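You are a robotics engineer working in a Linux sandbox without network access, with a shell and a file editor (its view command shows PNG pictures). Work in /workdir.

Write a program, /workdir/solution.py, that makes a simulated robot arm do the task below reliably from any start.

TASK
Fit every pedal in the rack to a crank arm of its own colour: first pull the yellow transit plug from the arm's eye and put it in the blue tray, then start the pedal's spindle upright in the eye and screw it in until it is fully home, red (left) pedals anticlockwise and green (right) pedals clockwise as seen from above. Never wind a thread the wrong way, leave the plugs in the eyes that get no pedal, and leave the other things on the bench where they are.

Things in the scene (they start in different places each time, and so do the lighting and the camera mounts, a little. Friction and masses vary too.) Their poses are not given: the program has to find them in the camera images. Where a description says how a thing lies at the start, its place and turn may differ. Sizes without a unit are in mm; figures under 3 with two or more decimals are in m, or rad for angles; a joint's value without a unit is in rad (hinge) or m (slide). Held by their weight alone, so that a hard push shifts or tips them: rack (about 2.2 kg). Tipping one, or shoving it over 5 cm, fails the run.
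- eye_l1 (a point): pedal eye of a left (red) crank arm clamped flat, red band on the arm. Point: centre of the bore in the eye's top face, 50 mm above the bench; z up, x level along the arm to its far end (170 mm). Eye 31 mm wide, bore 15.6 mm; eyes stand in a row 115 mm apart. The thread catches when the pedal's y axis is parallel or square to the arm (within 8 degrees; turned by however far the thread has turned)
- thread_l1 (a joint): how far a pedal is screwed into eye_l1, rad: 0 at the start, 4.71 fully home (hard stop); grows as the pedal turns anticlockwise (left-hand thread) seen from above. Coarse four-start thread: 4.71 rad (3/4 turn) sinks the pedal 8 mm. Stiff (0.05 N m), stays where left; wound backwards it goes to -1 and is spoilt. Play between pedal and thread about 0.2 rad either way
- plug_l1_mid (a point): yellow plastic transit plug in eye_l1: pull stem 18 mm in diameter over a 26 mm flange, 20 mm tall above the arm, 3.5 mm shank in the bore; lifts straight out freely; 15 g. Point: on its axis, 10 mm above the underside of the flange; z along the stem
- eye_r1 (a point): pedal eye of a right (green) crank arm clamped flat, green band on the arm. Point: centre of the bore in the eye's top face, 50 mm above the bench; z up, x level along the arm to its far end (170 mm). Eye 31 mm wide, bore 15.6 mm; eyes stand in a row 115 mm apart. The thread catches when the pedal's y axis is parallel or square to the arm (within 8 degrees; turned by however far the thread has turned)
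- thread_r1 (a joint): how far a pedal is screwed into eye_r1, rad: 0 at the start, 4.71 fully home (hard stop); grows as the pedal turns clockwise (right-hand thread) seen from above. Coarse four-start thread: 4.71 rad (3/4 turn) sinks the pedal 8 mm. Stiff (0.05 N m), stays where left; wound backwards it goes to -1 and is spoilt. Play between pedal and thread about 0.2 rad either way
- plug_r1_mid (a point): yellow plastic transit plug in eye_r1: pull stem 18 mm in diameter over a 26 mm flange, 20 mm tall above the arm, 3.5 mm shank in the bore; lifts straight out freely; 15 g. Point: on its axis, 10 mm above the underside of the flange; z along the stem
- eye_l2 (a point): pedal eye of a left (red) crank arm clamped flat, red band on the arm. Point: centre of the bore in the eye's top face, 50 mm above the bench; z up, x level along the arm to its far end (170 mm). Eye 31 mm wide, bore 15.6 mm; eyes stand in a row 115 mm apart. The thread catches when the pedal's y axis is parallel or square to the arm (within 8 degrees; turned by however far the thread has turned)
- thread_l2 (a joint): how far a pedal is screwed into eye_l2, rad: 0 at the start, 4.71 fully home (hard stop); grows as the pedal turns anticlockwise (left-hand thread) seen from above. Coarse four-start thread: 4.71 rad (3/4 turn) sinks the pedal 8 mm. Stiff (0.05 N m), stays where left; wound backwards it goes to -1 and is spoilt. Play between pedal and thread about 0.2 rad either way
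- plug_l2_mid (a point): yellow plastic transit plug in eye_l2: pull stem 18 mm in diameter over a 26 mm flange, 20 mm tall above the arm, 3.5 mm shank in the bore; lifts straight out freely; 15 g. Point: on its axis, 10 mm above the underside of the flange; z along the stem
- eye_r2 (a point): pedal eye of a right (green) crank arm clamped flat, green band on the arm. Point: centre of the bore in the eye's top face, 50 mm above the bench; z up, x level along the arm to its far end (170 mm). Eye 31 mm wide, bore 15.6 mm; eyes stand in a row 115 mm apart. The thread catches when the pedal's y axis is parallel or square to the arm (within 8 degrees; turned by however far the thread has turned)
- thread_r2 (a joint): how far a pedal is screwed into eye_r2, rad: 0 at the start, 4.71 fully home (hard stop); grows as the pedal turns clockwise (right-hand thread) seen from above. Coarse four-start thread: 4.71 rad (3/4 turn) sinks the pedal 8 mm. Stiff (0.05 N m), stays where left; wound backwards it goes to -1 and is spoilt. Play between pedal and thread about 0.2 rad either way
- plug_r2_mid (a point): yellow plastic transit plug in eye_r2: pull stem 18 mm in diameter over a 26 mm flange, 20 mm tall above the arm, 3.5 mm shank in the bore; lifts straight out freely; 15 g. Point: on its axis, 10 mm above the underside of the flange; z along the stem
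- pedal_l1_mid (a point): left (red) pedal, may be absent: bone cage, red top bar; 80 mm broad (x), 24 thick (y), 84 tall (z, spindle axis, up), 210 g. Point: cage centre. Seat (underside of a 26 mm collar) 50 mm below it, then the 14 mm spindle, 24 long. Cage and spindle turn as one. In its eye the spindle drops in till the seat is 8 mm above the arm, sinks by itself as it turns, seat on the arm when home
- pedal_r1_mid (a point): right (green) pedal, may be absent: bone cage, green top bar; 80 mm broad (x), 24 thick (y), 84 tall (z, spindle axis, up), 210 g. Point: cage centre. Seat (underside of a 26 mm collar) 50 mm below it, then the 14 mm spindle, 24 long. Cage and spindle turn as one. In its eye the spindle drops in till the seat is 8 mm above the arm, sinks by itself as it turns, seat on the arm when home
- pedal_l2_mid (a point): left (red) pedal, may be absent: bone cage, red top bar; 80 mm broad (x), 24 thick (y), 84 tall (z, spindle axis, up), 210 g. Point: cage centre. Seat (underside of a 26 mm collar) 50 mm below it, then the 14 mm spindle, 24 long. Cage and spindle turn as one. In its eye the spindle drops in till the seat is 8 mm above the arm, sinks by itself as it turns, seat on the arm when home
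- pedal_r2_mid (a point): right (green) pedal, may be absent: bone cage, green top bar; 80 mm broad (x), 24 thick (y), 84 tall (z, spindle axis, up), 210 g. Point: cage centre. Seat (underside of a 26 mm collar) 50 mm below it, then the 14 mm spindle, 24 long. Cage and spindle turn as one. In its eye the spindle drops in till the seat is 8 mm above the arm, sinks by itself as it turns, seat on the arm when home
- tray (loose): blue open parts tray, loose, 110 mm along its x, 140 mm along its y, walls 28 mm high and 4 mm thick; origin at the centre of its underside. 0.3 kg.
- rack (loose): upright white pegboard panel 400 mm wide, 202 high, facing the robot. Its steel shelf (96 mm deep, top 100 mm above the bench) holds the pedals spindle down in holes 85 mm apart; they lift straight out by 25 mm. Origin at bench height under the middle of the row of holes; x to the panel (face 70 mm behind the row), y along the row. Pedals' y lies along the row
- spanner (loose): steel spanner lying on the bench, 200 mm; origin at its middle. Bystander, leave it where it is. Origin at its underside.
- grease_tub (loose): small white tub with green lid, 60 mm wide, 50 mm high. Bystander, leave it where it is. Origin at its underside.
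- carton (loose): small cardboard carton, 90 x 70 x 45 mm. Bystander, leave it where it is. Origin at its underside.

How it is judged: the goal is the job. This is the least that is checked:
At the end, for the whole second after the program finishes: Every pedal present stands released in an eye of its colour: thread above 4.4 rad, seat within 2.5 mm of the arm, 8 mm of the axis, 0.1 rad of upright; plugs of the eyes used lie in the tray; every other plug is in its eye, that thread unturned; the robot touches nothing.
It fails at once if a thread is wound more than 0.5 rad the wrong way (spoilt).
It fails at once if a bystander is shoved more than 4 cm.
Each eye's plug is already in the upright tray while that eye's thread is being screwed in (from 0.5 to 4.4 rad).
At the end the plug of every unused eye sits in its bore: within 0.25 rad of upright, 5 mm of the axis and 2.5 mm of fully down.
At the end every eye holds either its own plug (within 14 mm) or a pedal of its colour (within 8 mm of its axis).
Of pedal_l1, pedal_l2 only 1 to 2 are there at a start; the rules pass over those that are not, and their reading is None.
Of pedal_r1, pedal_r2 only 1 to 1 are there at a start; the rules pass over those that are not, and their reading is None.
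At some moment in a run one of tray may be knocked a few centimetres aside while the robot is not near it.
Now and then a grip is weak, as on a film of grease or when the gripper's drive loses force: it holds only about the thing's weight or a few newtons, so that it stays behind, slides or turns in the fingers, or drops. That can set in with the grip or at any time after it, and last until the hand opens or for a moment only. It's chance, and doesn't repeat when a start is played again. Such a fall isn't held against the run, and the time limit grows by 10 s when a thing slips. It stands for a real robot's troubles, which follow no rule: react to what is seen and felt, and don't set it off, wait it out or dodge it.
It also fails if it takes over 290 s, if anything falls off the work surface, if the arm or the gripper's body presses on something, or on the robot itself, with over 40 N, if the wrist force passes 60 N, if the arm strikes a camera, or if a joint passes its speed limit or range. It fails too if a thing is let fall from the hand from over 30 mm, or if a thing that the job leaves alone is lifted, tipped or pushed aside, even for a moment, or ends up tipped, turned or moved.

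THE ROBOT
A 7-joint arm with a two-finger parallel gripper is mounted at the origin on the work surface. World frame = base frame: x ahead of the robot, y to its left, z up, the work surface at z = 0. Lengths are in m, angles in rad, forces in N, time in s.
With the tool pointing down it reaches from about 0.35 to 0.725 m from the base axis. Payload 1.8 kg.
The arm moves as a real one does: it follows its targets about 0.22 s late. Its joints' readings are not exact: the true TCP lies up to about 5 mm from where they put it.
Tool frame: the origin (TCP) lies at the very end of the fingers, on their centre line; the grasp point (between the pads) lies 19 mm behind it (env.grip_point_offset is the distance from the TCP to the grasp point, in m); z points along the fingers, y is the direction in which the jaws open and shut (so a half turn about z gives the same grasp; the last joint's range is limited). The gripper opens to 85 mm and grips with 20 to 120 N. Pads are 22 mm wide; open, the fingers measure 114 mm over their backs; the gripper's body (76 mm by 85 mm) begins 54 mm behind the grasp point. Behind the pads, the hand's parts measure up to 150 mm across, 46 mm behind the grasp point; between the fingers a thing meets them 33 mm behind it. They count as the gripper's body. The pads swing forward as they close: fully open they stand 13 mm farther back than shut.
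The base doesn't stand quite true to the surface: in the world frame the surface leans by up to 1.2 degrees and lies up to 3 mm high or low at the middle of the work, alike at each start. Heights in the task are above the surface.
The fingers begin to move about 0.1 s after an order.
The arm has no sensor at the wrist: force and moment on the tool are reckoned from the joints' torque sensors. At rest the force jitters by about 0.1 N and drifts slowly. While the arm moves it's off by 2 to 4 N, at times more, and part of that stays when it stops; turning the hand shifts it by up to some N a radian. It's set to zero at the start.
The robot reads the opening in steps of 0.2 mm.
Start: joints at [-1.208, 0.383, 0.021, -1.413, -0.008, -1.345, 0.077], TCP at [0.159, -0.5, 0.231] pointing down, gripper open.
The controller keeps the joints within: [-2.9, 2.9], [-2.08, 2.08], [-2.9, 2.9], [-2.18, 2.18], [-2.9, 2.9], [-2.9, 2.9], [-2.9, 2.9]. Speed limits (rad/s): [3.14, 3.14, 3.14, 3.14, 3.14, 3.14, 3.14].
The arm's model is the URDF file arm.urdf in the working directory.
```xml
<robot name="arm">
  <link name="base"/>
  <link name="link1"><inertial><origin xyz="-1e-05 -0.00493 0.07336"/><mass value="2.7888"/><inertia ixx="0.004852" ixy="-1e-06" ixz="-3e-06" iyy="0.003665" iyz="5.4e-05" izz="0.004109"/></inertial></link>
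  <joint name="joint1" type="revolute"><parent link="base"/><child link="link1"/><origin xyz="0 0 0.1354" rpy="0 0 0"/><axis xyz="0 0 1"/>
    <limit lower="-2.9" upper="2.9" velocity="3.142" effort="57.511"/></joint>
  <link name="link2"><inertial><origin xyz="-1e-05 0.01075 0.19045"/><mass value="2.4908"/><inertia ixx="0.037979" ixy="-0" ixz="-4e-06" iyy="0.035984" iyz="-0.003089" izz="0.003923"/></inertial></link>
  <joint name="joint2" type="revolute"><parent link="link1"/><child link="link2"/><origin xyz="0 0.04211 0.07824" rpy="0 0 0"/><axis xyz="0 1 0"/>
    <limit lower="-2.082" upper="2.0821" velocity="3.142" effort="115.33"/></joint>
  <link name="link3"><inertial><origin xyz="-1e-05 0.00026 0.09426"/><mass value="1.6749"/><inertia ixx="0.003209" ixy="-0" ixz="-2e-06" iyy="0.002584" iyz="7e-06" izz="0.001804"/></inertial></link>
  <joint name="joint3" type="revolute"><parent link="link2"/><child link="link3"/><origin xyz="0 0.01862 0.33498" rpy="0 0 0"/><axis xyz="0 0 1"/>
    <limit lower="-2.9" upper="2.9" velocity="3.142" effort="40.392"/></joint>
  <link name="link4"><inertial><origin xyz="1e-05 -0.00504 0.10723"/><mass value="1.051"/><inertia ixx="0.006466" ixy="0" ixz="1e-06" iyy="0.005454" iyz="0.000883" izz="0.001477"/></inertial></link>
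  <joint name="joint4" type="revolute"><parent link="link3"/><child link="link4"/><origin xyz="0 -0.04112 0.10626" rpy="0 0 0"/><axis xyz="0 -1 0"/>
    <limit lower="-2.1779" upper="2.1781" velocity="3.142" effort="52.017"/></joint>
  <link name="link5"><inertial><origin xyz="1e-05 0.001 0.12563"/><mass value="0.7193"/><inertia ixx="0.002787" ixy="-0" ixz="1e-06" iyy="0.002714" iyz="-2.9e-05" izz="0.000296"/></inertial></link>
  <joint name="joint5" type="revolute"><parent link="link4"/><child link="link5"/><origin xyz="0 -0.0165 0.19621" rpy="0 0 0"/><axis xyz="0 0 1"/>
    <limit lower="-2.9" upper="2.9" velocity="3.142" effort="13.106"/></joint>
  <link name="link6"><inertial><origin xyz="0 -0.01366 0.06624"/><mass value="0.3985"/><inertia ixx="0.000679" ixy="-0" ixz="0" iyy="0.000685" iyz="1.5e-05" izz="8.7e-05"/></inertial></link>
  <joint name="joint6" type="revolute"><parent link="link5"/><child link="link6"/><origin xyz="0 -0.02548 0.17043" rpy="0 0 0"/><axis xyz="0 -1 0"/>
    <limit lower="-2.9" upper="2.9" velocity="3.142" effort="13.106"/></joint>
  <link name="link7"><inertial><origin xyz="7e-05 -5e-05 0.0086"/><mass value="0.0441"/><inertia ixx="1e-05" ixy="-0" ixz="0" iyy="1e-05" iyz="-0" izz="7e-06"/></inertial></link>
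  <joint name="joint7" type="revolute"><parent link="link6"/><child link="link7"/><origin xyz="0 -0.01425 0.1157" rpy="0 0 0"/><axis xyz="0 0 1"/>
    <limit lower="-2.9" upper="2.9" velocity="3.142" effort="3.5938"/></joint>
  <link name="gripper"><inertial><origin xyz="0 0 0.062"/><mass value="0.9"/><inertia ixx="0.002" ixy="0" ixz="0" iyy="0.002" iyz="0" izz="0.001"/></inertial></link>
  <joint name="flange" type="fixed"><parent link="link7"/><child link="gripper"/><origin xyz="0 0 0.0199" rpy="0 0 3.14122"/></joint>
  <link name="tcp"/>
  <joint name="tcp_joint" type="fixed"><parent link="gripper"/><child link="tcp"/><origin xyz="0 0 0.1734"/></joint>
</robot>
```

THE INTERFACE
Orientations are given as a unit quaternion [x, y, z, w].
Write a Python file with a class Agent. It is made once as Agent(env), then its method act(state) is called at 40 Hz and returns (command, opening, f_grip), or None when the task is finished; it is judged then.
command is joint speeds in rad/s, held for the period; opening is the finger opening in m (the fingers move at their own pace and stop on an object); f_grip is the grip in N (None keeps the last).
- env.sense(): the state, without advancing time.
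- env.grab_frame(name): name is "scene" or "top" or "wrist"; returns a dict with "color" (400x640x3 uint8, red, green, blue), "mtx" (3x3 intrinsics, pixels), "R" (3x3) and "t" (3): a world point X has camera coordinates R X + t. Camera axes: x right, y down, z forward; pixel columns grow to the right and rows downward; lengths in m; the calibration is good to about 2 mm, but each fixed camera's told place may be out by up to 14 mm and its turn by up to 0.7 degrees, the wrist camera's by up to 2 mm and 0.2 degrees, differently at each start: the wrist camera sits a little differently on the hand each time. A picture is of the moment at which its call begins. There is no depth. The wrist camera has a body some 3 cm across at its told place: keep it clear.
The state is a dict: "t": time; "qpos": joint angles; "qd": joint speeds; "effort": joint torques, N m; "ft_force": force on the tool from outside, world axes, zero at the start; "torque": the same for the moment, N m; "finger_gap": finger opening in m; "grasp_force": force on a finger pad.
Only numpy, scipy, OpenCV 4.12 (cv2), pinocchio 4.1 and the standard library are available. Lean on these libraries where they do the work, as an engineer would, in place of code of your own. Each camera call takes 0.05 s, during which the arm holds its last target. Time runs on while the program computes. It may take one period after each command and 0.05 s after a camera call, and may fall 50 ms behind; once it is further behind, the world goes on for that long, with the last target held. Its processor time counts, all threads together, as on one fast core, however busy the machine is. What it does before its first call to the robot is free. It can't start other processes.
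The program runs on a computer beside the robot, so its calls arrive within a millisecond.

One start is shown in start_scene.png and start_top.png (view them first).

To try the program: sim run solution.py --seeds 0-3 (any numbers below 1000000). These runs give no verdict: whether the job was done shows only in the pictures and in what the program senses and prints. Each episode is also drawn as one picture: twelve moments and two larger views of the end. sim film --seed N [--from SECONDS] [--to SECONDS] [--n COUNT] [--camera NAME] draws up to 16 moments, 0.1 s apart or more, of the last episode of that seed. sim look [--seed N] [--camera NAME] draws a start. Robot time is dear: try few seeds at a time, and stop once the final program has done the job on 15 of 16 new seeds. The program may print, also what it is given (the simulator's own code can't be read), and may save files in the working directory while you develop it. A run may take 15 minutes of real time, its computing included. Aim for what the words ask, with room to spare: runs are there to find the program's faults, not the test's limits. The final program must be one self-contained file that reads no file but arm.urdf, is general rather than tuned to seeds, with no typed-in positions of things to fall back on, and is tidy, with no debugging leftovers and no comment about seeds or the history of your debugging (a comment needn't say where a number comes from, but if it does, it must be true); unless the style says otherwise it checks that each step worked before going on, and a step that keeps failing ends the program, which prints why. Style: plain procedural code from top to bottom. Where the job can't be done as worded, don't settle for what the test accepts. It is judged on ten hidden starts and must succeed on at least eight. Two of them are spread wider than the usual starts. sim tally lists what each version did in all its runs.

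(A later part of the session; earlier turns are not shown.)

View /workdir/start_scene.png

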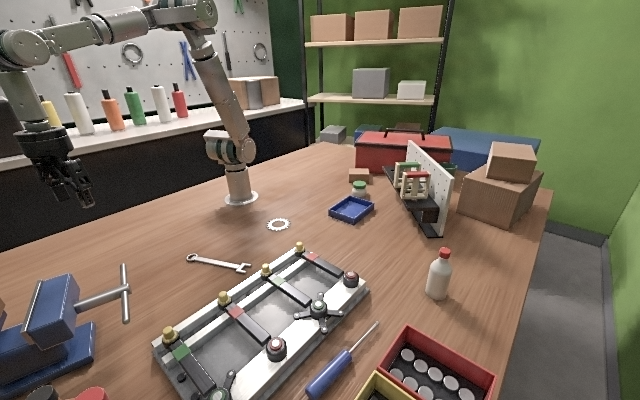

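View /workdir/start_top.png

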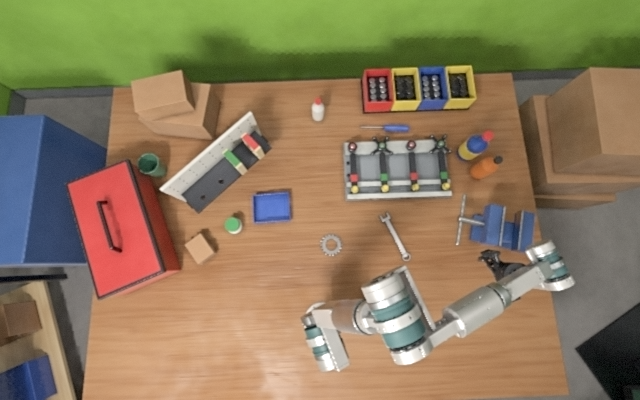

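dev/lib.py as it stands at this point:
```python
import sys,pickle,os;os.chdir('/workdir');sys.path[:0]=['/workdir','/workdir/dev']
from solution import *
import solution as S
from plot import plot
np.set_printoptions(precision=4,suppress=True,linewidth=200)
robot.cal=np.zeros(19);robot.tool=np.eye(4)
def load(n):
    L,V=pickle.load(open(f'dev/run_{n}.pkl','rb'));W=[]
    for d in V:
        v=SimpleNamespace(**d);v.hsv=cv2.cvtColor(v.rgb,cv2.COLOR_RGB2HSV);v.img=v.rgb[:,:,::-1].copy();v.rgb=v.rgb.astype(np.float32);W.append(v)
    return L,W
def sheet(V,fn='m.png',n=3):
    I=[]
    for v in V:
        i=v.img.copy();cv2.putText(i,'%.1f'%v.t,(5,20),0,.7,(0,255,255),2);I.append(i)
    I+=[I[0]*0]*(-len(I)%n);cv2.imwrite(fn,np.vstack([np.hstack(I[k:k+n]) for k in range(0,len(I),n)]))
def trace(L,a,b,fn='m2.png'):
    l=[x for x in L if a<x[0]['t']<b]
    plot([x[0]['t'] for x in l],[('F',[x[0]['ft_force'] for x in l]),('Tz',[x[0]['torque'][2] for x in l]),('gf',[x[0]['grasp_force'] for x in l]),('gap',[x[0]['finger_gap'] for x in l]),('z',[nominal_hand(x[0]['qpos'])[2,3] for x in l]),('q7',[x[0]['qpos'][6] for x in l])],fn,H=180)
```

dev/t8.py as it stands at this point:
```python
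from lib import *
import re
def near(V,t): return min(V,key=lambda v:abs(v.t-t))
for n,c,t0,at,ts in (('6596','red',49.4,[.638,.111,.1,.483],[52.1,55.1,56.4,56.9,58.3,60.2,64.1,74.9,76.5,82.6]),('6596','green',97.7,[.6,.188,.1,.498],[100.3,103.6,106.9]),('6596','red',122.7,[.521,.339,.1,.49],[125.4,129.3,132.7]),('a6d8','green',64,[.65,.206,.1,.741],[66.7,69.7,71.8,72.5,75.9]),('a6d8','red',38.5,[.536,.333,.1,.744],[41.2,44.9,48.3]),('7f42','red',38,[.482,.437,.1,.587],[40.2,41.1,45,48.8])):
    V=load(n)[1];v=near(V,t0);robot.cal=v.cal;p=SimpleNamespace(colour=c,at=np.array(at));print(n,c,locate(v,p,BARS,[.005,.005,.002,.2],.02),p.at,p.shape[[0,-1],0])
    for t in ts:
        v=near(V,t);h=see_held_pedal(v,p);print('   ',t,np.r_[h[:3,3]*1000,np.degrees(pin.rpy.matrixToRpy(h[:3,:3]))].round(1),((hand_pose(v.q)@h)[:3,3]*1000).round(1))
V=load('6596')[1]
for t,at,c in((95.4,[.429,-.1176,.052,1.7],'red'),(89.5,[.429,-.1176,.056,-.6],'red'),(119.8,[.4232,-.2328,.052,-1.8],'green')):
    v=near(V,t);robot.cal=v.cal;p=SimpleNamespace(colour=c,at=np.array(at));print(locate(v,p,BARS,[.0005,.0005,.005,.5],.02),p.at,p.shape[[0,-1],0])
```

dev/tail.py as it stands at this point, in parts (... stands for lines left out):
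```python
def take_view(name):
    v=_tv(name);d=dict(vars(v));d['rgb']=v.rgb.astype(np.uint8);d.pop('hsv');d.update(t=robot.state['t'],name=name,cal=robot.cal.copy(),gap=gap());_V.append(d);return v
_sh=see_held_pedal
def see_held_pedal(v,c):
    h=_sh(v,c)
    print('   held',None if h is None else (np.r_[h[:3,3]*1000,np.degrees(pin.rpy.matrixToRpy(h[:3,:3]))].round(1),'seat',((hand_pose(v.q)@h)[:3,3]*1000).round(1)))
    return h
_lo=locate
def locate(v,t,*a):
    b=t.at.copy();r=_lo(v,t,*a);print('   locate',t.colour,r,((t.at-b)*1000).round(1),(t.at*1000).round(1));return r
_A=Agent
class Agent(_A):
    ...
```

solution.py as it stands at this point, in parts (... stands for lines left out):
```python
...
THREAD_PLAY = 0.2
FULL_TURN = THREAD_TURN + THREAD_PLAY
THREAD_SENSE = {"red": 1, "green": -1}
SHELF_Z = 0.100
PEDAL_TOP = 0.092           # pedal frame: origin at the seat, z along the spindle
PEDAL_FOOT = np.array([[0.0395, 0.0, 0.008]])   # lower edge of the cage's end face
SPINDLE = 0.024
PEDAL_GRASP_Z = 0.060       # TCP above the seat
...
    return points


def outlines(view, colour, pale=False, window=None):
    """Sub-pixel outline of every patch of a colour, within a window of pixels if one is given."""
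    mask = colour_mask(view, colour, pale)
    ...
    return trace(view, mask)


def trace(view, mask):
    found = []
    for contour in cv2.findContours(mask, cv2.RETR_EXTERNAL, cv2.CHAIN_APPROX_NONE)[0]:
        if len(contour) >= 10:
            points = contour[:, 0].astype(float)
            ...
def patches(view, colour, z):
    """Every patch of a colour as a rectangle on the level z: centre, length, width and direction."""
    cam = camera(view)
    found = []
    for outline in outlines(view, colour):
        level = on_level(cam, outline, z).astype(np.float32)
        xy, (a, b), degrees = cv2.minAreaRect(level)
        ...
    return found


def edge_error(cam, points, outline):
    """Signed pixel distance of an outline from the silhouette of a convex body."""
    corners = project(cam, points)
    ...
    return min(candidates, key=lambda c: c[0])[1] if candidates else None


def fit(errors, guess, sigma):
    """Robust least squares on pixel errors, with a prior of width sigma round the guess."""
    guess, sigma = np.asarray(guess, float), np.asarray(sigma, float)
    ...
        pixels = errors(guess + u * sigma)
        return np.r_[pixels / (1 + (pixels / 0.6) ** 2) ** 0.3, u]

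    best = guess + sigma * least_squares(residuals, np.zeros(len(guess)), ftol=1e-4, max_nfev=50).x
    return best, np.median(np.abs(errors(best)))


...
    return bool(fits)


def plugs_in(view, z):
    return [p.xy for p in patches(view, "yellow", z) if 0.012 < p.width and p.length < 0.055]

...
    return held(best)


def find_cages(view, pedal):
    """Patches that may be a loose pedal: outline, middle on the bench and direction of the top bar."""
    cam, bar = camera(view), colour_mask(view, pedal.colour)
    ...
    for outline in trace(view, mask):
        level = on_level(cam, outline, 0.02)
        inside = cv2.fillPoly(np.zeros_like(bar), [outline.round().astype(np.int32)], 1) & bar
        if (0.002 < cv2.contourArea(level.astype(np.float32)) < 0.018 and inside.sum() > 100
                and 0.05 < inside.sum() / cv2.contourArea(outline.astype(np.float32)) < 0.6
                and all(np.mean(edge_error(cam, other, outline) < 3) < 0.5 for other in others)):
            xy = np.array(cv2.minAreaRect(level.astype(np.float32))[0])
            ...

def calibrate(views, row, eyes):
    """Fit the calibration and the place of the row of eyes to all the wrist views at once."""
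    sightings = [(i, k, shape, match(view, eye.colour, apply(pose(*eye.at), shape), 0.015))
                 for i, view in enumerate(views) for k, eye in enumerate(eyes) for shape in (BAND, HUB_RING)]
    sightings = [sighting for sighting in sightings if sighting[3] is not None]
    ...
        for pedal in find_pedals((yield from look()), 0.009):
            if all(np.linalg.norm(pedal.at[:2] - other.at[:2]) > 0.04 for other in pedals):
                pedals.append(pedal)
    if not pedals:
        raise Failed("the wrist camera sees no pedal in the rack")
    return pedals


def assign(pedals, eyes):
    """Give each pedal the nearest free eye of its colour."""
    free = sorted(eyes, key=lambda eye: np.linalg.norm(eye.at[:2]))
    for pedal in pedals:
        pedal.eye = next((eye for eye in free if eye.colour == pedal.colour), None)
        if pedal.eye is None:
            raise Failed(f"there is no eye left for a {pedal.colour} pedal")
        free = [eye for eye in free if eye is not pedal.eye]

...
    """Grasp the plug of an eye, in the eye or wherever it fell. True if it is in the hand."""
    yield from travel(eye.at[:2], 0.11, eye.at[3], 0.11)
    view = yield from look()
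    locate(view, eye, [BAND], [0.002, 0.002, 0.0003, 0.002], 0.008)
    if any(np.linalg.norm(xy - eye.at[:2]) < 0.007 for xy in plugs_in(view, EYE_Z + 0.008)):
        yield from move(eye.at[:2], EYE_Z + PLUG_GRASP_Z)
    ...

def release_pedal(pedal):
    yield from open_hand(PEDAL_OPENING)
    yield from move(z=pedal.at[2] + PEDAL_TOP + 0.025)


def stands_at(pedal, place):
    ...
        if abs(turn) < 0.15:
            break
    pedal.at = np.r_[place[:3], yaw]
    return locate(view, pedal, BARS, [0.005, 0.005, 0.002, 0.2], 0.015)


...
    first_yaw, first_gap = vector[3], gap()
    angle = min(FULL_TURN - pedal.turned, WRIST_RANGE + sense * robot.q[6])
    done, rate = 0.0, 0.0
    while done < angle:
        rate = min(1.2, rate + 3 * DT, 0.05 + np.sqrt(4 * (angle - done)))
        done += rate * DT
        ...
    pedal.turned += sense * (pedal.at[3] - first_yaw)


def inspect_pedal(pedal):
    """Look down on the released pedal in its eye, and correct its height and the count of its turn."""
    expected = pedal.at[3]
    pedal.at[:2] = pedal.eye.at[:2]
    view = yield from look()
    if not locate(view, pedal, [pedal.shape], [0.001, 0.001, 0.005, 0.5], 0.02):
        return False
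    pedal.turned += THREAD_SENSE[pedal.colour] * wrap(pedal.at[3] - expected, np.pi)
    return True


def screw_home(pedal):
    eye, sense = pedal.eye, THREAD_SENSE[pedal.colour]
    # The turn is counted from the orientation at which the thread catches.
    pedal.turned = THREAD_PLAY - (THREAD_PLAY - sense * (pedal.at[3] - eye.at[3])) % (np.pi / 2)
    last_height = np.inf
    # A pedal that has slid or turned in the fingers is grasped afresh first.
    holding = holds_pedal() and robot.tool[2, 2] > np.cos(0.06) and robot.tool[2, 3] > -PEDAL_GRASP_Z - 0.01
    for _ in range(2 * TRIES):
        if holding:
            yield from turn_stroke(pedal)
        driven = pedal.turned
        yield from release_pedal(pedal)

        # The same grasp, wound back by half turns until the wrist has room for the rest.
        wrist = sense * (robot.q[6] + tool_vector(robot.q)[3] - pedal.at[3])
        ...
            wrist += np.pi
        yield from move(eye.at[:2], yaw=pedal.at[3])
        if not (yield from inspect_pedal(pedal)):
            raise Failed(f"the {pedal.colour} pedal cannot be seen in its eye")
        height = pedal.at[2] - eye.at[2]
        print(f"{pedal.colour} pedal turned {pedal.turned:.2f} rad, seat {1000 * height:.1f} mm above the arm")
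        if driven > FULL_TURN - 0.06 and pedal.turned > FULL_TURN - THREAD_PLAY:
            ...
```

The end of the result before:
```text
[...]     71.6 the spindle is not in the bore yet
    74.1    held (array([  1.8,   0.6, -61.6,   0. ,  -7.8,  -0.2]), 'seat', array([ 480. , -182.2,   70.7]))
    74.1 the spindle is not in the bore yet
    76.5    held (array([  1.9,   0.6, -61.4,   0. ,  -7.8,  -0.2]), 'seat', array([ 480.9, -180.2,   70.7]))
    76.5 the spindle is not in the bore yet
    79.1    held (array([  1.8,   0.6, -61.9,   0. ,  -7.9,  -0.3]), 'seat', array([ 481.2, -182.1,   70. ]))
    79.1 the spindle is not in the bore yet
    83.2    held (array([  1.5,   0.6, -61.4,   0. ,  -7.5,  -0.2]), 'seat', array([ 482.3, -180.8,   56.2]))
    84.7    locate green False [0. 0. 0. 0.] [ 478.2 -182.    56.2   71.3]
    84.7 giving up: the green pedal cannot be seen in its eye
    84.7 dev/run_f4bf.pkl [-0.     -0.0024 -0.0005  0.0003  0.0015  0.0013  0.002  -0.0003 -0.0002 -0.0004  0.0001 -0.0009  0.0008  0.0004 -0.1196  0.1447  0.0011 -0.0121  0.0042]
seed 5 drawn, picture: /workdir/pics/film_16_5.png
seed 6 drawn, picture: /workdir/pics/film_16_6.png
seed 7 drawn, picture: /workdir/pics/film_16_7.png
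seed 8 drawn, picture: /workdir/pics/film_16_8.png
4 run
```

```bash
cd /workdir; python3 -c "
import sys;sys.path.append('dev');from lib import *
L,V=load('f4bf');W=load('1ce1')[1];sheet([v for v in V if 51<v.t<61 or 80<v.t]+[v for v in W if 65<v.t<74]);trace(L,53,85)
"
```

View /workdir/m.png

View /workdir/m2.png

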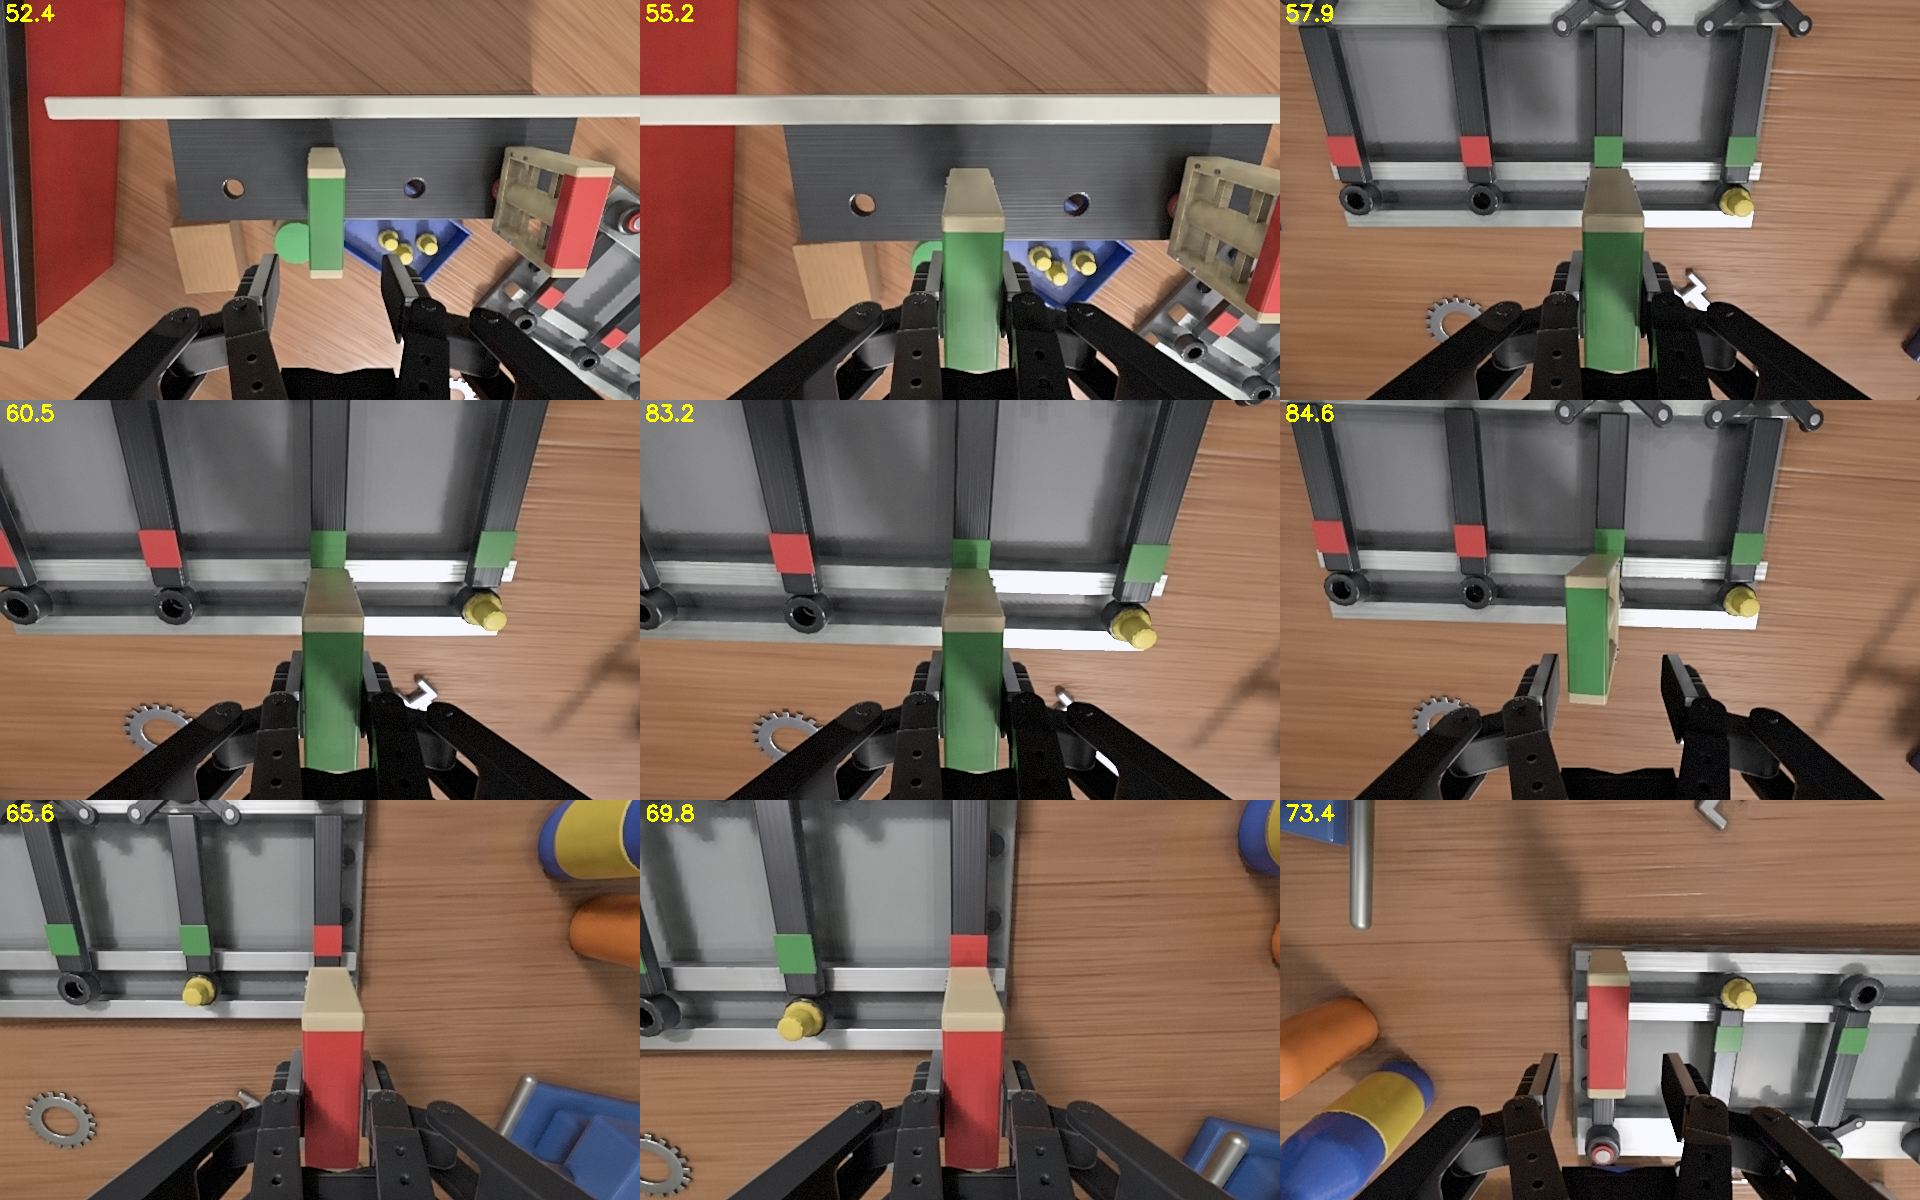

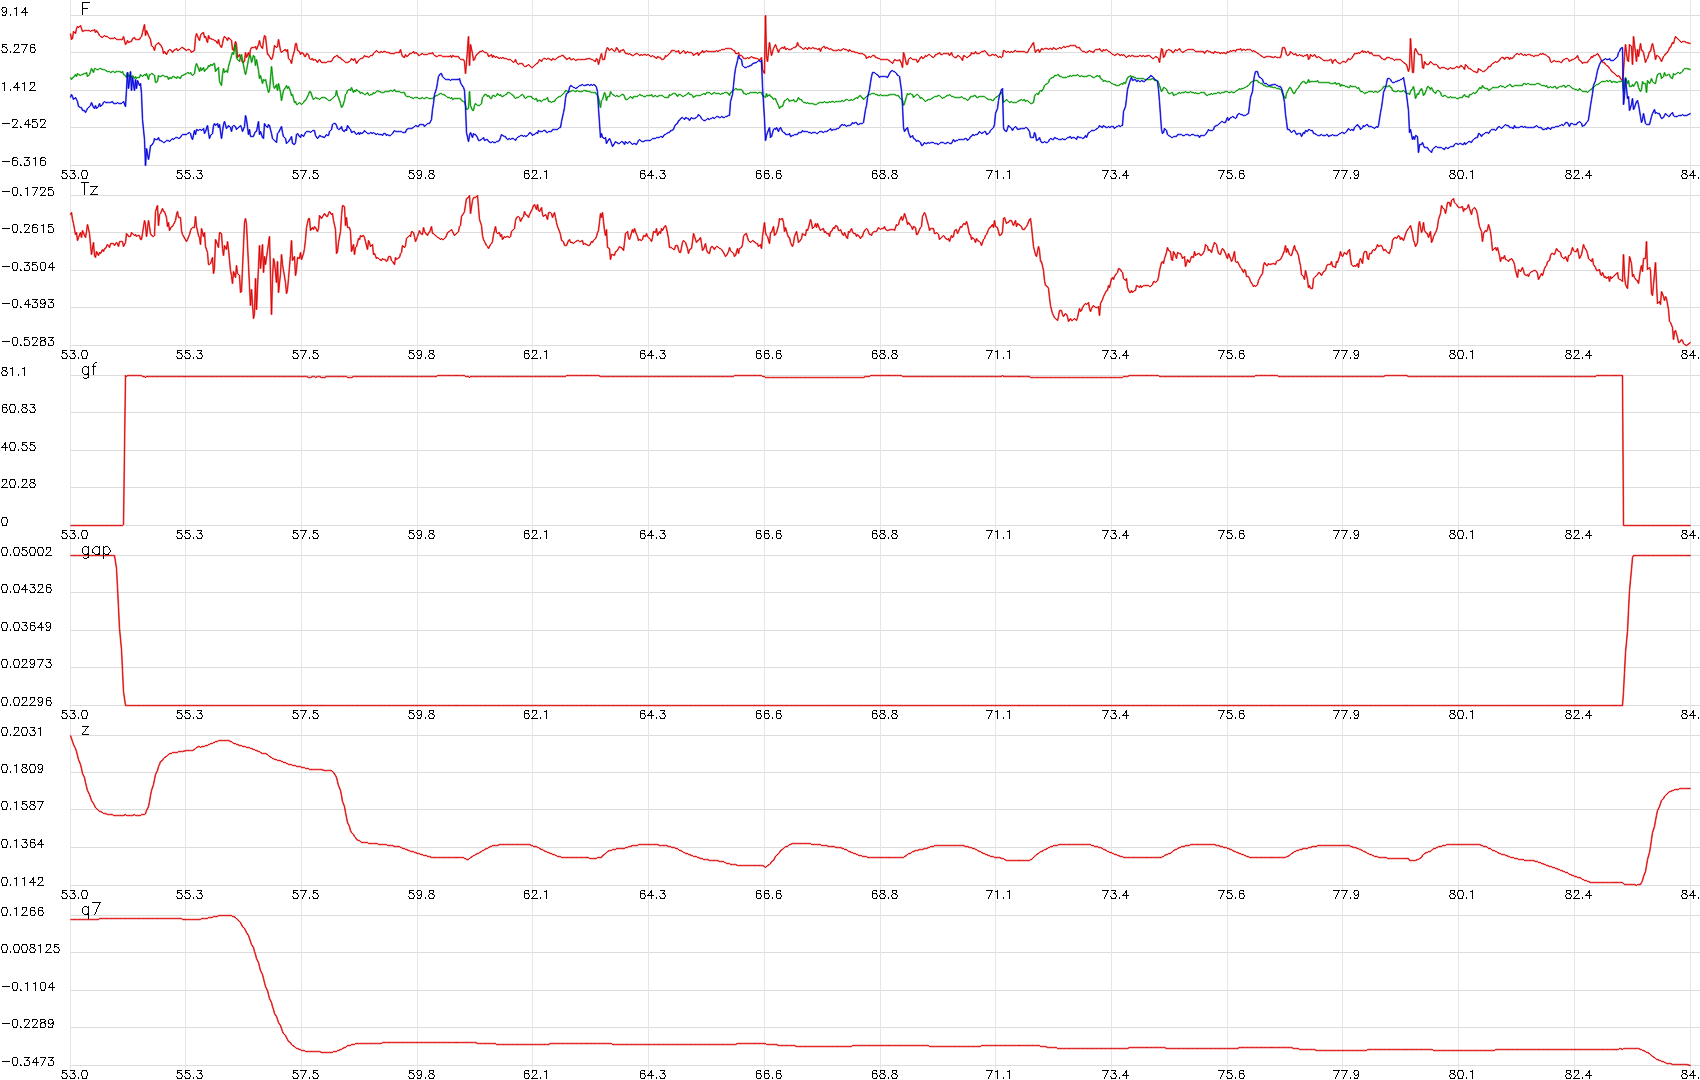

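```bash
cd /workdir; python3 - <<'E'
exec(open('/workdir/dev/ed.py').read())
between("def edge_error(","def fit(",'''def silhouette(cam, points):
    corners = project(cam, points)
    return corners[cv2.convexHull(corners.astype(np.float32), returnPoints=False)[:, 0]]


def edge_error(cam, points, outline):
    """Signed pixel distance of an outline from the silhouette of a convex body."""
    hull = silhouette(cam, points)
    normals = (np.roll(hull, -1, axis=0) - hull)[:, ::-1] * [1, -1]
    normals /= np.linalg.norm(normals, axis=1)[:, None] + 1e-12
    return (outline @ normals.T - np.sum(normals * hull, axis=1)).max(axis=1)


def area_of(outline):
    return cv2.contourArea(outline.astype(np.float32))


def outline_near(view, colour, pale, hull, margin):
    """Outline of the largest patch of a colour within `margin` pixels of a silhouette, or None."""
    window = (hull + box((-margin, margin), (-margin, margin), (0,))[:, None, :2]).reshape(-1, 2)
    mask = cv2.fillConvexPoly(np.zeros(view.rgb.shape[:2], np.uint8), cv2.convexHull(window.round().astype(np.int32)), 1)
    return max(trace(view, mask & colour_mask(view, colour, pale)), key=area_of, default=None)


def whole_outline(view, colour, points):
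    """Outline of a body that is seen whole, and alone, near where it is expected; or None."""
    hull = silhouette(camera(view), points)
    outline = outline_near(view, colour, False, hull, 18)
    if outline is None or outline.min() < 2 or np.any(outline.max(axis=0) > np.array(view.rgb.shape[1::-1]) - 3):
        return None
    return outline if abs(area_of(outline) / area_of(hull) - 1) < 0.2 else None


''')
between("def outlines(","    found = []\n    for contour",'''def trace(view, mask):
    """Sub-pixel outline of every patch in a mask."""
''')
rep("for outline in outlines(view, colour):","for outline in trace(view, colour_mask(view, colour)):")
rep("match(view, eye.colour, apply(pose(*eye.at), shape), 0.015)","whole_outline(view, eye.colour, apply(pose(*eye.at), shape))")
between("def locate(","def plugs_in",'''def locate(view, thing, shapes, sigma):
    """Correct the x, y, z and yaw of an upright thing that has one of `shapes`. False if it is not there."""
    cam = camera(view)
    fits = []
    for shape, pale in product(shapes, (False, True)):
        at = thing.at
        # The narrow second window cuts off things of the same colour behind this one.
        for margin in (25, 3):
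            outline = outline_near(view, thing.colour, pale, silhouette(cam, apply(pose(*at), shape)), margin)
            if outline is None:
                break
            at, _ = fit(lambda v: edge_error(cam, apply(pose(*v), shape), outline), thing.at, sigma, at)
        else:
            hull = silhouette(cam, apply(pose(*at), shape))
            rim = np.concatenate([np.linspace(a, b, int(np.linalg.norm(b - a) / 3), endpoint=False)
                                  for a, b in zip(hull, np.roll(hull, -1, axis=0))])
            misfit = np.mean([min(3.0, abs(cv2.pointPolygonTest(outline.astype(np.float32), tuple(p), True)))
                              for p in rim])
            strain = np.sum(((at - thing.at) / sigma) ** 2)
            if misfit < 1.3 and strain < 50:
                fits.append((misfit + 0.02 * strain + 0.03 * pale, at, shape))
    if fits:
        _, thing.at, thing.shape = min(fits, key=lambda f: f[0])
    return bool(fits)


''')
rep("def fit(errors, guess, sigma):","def fit(errors, guess, sigma, start=None):")
rep('''    best = guess + sigma * least_squares(residuals, np.zeros(len(guess)), ftol=1e-4, max_nfev=50).x
''','''    first = np.zeros(len(guess)) if start is None else (start - guess) / sigma
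    best = guess + sigma * least_squares(lambda u: residuals(u + first), np.zeros(len(guess)), ftol=1e-4,
                                         max_nfev=50).x + sigma * first
''')
rep('''    best = guess + sigma * least_squares(lambda u: residuals(u + first), np.zeros(len(guess)), ftol=1e-4,
                                         max_nfev=50).x + sigma * first
''','''    step = least_squares(lambda u: residuals(first + u), np.zeros(len(guess)), ftol=1e-4, max_nfev=50).x
    best = guess + sigma * (first + step)
''')
rep("[0.002, 0.002, 0.0003, 0.002], 0.008)","[0.002, 0.002, 0.0003, 0.002])")
rep("[0.005, 0.005, 0.002, 0.2], 0.015)","[0.005, 0.005, 0.002, 0.2])")
between("def see_held_pedal","def find_cages",'''def foot_edges(view, foot):
    """Image rows of the strong edges round a pixel, going down a held pedal's end face."""
    rows = foot[1] + np.arange(14, -14, -0.25)
    strip = sample(view, np.dstack(np.meshgrid(foot[0] + np.arange(-12, 13), rows)))
    contrast = np.linalg.norm(strip[6:] - strip[:-6], axis=2).mean(axis=1)
    return rows[3 + find_peaks(contrast, height=max(12.0, 0.25 * contrast.max()))[0]]


def see_held_pedal(view, pedal):
    """Pose in the hand of the pedal between the fingers, or None if it cannot be made out.

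    The top bar gives its place. The foot of the cage, far down the pedal, gives its lean.
    """
    K, T = camera(view)
    cam = K, np.linalg.inv(hand_pose(view.q)) @ T
    slot = silhouette(cam, box((-0.06, 0.06), (-0.013, 0.013), (0.0, 0.038)))
    outline = outline_near(view, pedal.colour, True, slot, 0)
    if outline is None:
        return None
    outline = outline[outline[:, 1] < project(cam, PALM_EDGE)[0, 1]]
    if len(outline) < 30:
        return None

    def held(v):
        return pose(*v) @ pose(z=-PEDAL_TOP)

    def foot(v):
        return project(cam, apply(held(v), PEDAL_FOOT))[0]

    def bar_errors(v):
        return edge_error(cam, apply(held(v), pedal.shape), outline)

    # First suppose that it leans as it did before, and only failing that, that it has turned in the fingers.
    before = vector_of(robot.tool @ pose(z=PEDAL_TOP), 0.0)[:5] * [1, 0, 1, 0, 1]
    loose = [0.005, 0.0005, 0.01, 0.01, 0.2]
    for sigma, tolerance in (([0.001, 0.0005, 0.005, 0.01, 0.003], 2.5), (loose, 14.0)):
        best, error = fit(bar_errors, before, sigma)
        edges = foot_edges(view, foot(best))
        off = np.abs(edges - foot(best)[1])
        if error < 1.0 and len(edges) and off.min() < tolerance:
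            row = edges[0 if sigma is loose else off.argmin()]
            return held(fit(lambda v: np.r_[bar_errors(v), [foot(v)[1] - row] * 30], best, loose)[0])
    return held(best) if error < 1.0 else None


''')
s=s.replace("cv2.contourArea(level.astype(np.float32))","area_of(level)").replace("cv2.contourArea(outline.astype(np.float32)) < 0.6","area_of(outline) < 0.6")
rep('''    if not pedals:
        raise Failed("the wrist camera sees no pedal in the rack")
''','''    if not pedals:
        raise Failed("the wrist camera sees no pedal in the rack")
    # A pedal that only the top camera has shown gets a look of its own.
    row = pose(*pedals[0].at)
    for guess in guesses:
        x, y, _ = apply(np.linalg.inv(row), guess.at[:3])
        hole = np.r_[apply(row, np.array([0, RACK_PITCH * round(y / RACK_PITCH), 0])), pedals[0].at[3]]
        if (abs(x) < 0.04 and np.linalg.norm(hole[:2]) < 0.72
                and all(0.04 < np.linalg.norm(hole[:2] - other.at[:2]) < 3.5 * RACK_PITCH for other in pedals)
                and (yield from stands_at(guess, hole))):
            pedals.append(guess)
''')
rep("SHELF_Z = 0.100\n","SHELF_Z = 0.100\nRACK_PITCH = 0.085\n")
between("def inspect_pedal","def screw_home",'''def inspect_pedal(pedal):
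    """Look down on the released pedal, and correct its height and the count of its turn. False if it leans."""
    eye, expected = pedal.eye, pedal.at[3]
    pedal.at[:2] = eye.at[:2]
    view = yield from look()
    if not any(locate(view, pedal, [pedal.shape], [slack, slack, 0.005, 0.5]) for slack in (0.001, 0.008)):
        return False
    pedal.turned += THREAD_SENSE[pedal.colour] * wrap(pedal.at[3] - expected, np.pi)
    return np.linalg.norm(pedal.at[:2] - eye.at[:2]) < 0.004


def straighten_pedal(pedal):
    """Take hold of a pedal that leans in its eye, set it upright and press it down."""
    yield from open_hand(0.07)
    if not (yield from grasp_pedal(pedal)):
        raise Failed(f"the {pedal.colour} pedal is no longer in its eye")
    yield from track_pedal(pedal)
    yield from move(pedal.eye.at[:2], speed=0.02)
    yield from settle()
    yield from lower(pedal.eye.at[2], 0.008, 3.0)
    yield from track_pedal(pedal)


''')
rep('''            raise Failed(f"the {pedal.colour} pedal cannot be seen in its eye")
''','''            print(f"the {pedal.colour} pedal does not stand straight in its eye")
            yield from straighten_pedal(pedal)
            holding = True
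            continue
''')
rep('''    yield from move(z=pedal.at[2] + PEDAL_TOP + 0.025)
''','''    yield from move(z=pedal.at[2] + PEDAL_TOP + 0.025)
''')
rep('''    while done < angle:''','''    while done < angle - 0.001:''')
save()
t=open('dev/tail.py').read()
t=t.replace("b=t.at.copy();r=_lo","b=t.at.copy();_V[-1].setdefault('loc',[]).append((t.colour,b,a));r=_lo").replace("(t.at*1000).round(1));","(t.at*1000).round(1),[len(t.shape),t.shape[0,0]] if r else '');")
open('dev/tail.py','w').write(t)
E
cat > dev/t8.py <<'E'
from lib import *
import time
def near(V,t): return min(V,key=lambda v:abs(v.t-t))
rng=np.random.default_rng(0)
for n,c,t0,at,ts in (('f4bf','green',52.4,[.474,.372,.1,.52],[55.2,57.9,60.5,83.2]),('1ce1','red',60,[.541,.283,.1,.6],[62.8,65.7,69.8]),('6596','red',49.4,[.638,.111,.1,.483],[52.1,55.1,56.4,82.6]),('6596','green',97.7,[.6,.188,.1,.498],[100.3,103.6,106.9]),('a6d8','green',64,[.65,.206,.1,.741],[66.7,69.7,71.8,72.5,75.9]),('7f42','red',38,[.482,.437,.1,.587],[40.2,41.1,45,48.8]),('drop1','green',66.8,[.5757,.2794,.1,.424],[69.4]),('3e57','green',64.8,[.6235,.069,.1,.6],[67.5,69.8,74])):
    V=load(n)[1];v=near(V,t0);robot.cal=v.cal;at=np.array(at);at[3]=vector_of(hand_pose(v.q),0)[3]
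    for k in range(2):
        p=SimpleNamespace(colour=c,at=at+k*rng.normal(size=4)*[.005,.005,0,.06]);t=time.time();r=locate(v,p,BARS,[.005,.005,.002,.2]);print(n,c,r,p.at,r and p.shape[[0,-1],0],'%.2f'%(time.time()-t))
    robot.tool=pose(z=-.06)
    for t in ts:
        v=near(V,t);h=robot.tool=see_held_pedal(v,p);print('   ',t,np.r_[h[:3,3]*1000,np.degrees(pin.rpy.matrixToRpy(h[:3,:3]))].round(1),((hand_pose(v.q)@h)[:3,3]*1000).round(1))
V=load('6596')[1];W=load('a6d8')[1];X=load('13b3')[1];Y=load('f4bf')[1]
for U,t,at,c,k in((V,95.4,[.429,-.1176,.052,1.7],'red',2),(V,119.8,[.4232,-.2328,.052,-1.8],'green',0),(V,145.7,[.4172,-.3479,.052,1.7],'red',0),(W,61.3,[.4961,-.31,.052,1.8],'red',0),(W,88.9,[.4803,-.0799,.052,-1.7],'green',0),(X,92.1,[.4665,-.2018,.052,1.7],'red',0),(X,116.8,[.4725,-.0864,.052,-1.7],'green',0),(Y,84.7,[.4782,-.182,.056,.07],'green',0)):
    v=near(U,t);robot.cal=v.cal;o=[]
    for sg in (.001,.008):
        p=SimpleNamespace(colour=c,at=np.array(at));o+=[locate(v,p,[BARS[k]],[sg,sg,.005,.5]),((p.at[:3]-[*at[:2],.05])*1e3).round(1)]
    print(c,*o)
for n in('f4bf','1ce1','6596','10a5'):
    V=load(n)[1];robot.cal=np.zeros(19);row=find_row(V[1]);b=bands_in(V[1]);E=[SimpleNamespace(at=eye_place(row,k)) for k in range(4)]
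    for e in E: e.colour=min(b,key=lambda p:np.linalg.norm(p.xy-e.at[:2])).colour
    calibrate(V[1:5],row,E);print(robot.cal-V[-1].cal)
E
python3 dev/t8.py
```

```text
f4bf green True [0.4761 0.3712 0.1003 0.6152] [ 0.033 -0.033] 0.07
f4bf green True [0.4761 0.3712 0.1003 0.6152] [ 0.033 -0.033] 0.09
    55.2 [ -0.4   0.5 -59.5   0.    0.1   0.1] [474.5 373.6 138. ]
    57.9 [ -0.8   0.5 -61.6   0.   -0.2  -0.4] [ 487.8 -179.2  122.3]
    60.5 [ -0.9   0.5 -61.5   0.   -0.1  -0.4] [ 477.9 -181.4   70.9]
    83.2 [ -1.    0.5 -61.7   0.   -0.1  -0.4] [ 479.8 -181.1   56.1]
1ce1 red True [0.5415 0.283  0.1002 0.7021] [ 0.033 -0.033] 0.06
1ce1 red True [0.5414 0.283  0.1001 0.7022] [ 0.033 -0.033] 0.06
    62.8 [  0.1   0.  -61.7   0.   -0.6  -0.2] [541.1 284.3 135.3]
    65.7 [  0.1   0.1 -61.6  -0.   -0.6   0.2] [ 501.3 -363.3  125.4]
    69.8 [  0.    0.1 -61.7   0.   -0.6   0.3] [ 501.  -364.1   56.6]
6596 red True [0.6401 0.1134 0.0995 0.4827] [ 0.033  -0.0398] 0.07
6596 red True [0.6401 0.1134 0.0995 0.4826] [ 0.033  -0.0398] 0.06
    52.1 [ -0.2   0.3 -62.6   0.   -0.4  -0. ] [640.4 114.6 132.2]
    55.1 [ -0.8   0.2 -62.7   0.   -0.2  -0.1] [ 429.5 -117.4   84.6]
    56.4 [ -0.7   0.2 -62.6   0.   -0.2  -0. ] [ 431.5 -117.8   73.7]
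    82.6 [ -0.7   0.2 -62.4   0.   -0.2  -0. ] [ 428.7 -116.3   58.4]
6596 green True [0.6004 0.1884 0.0996 0.4957] [ 0.033 -0.033] 0.05
6596 green True [0.6004 0.1884 0.0996 0.4957] [ 0.033 -0.033] 0.06
    100.3 [  0.1   0.1 -60.8   0.   -0.5  -0.2] [600.2 190.1 134.1]
    103.6 [ -0.2   0.1 -61.    0.   -0.5  -0.2] [ 423.4 -232.9   87.4]
    106.9 [ -0.3   0.1 -60.9   0.   -0.4  -0.2] [ 423.7 -232.2   56.6]
a6d8 green True [0.6503 0.2063 0.0996 0.7414] [ 0.033 -0.033] 0.06
a6d8 green True [0.6503 0.2063 0.0995 0.7416] [ 0.033 -0.033] 0.06
    66.7 [ -0.3  -0.  -61.5  -0.   -0.5   0. ] [650.4 206.6 133.4]
    69.7 [ -0.4  -0.3 -62.5   0.   -0.7   0.3] [480.9 -78.7  86.4]
    71.8 [ -0.5  -0.3 -62.4   0.   -0.6   0.3] [478.9 -79.3  66.9]
    72.5 [ -0.3  -0.2 -62.    0.   -0.6   0.2] [478.6 -77.1  73.5]
    75.9 [ -0.5  -0.3 -62.6  -0.   -0.7   0.3] [479.4 -79.9  55.4]
7f42 red True [0.4822 0.4367 0.1001 0.5874] [ 0.033 -0.033] 0.05
7f42 red True [0.4822 0.4367 0.1002 0.5878] [ 0.033 -0.033] 0.06
    40.2 [  0.3  -0.4 -57.3   0.   -0.1  -0.2] [482.5 437.8 102.2]
    41.1 [ -0.1  -0.4 -58.6   0.   -0.2  -0.4] [481.9 437.5 133.9]
    45 [ -0.   -0.6 -58.9   0.   -0.3   0.1] [ 513.5 -249.6   88.9]
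    48.8 [ -0.1  -0.6 -59.   -0.   -0.3   0.1] [ 511.5 -249.6   56.1]
drop1 green True [0.5757 0.2795 0.0992 0.4229] [ 0.033 -0.033] 0.05
drop1 green True [0.5757 0.2795 0.0992 0.4228] [ 0.033 -0.033] 0.06
    69.4 [  0.6  -0.3 -59.6  -0.   -0.4   0.3] [576.1 280.4 137.4]
3e57 green True [0.6234 0.0708 0.1002 0.6055] [ 0.033 -0.033] 0.06
3e57 green True [0.6234 0.0707 0.1001 0.6054] [ 0.033 -0.033] 0.06
    67.5 [ -0.5  -0.5 -62.6  -0.   -0.6   0.6] [623.5  69.7 134.4]
    69.8 [ -1.1  -0.9 -65.5   0.   -1.    0.6] [472.8 -81.2 122.1]
    74 [ -0.8  -0.9 -63.9  -0.   -0.8   1.1] [472.9 -81.4  55.6]
red True [-0.3  0.3  1.9] True [-0.3  0.3  2. ]
green True [-0.1  0.6  1.3] True [-0.1  0.7  1.2]
red True [-0.1 -0.1  1. ] True [-0.1 -0.1  1. ]
red True [-0.2 -0.1  1.2] True [-0.2 -0.1  1.2]
green True [ 0.2 -0.2  0.7] True [ 0.2 -0.3  0.7]
red True [-0.2  0.6  0.5] True [-0.3  0.7  0.6]
green True [-0.  -0.3  0.5] True [-0.  -0.3  0.6]
green False [0. 0. 6.] True [ 2.1 14.1  8.3]
calibrated on 15 sightings, median error 0.17 px
[-0.      0.0001  0.0004  0.0001  0.0001 -0.0001  0.      0.     -0.      0.      0.0001  0.0003 -0.0002 -0.0003  0.1308  0.0291 -0.      0.0019  0.    ]
calibrated on 14 sightings, median error 0.20 px
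[ 0.      0.0003 -0.0001  0.0001  0.0001  0.0001  0.0001 -0.      0.     -0.0001 -0.     -0.0001 -0.0001 -0.0003 -0.0567 -0.003   0.0003  0.0056  0.    ]
calibrated on 14 sightings, median error 0.21 px
[-0.      0.0004 -0.0004 -0.0001 -0.      0.0001 -0.0001 -0.     -0.     -0.     -0.     -0.     -0.0001 -0.0001 -0.0719 -0.0193  0.0001  0.0038  0.0003]
calibrated on 14 sightings, median error 0.23 px
[ 0.      0.0002 -0.0001 -0.      0.     -0.0001 -0.     -0.0001  0.0001 -0.     -0.     -0.     -0.     -0.0002 -0.0554  0.0603  0.0001  0.0024  0.0001]
```

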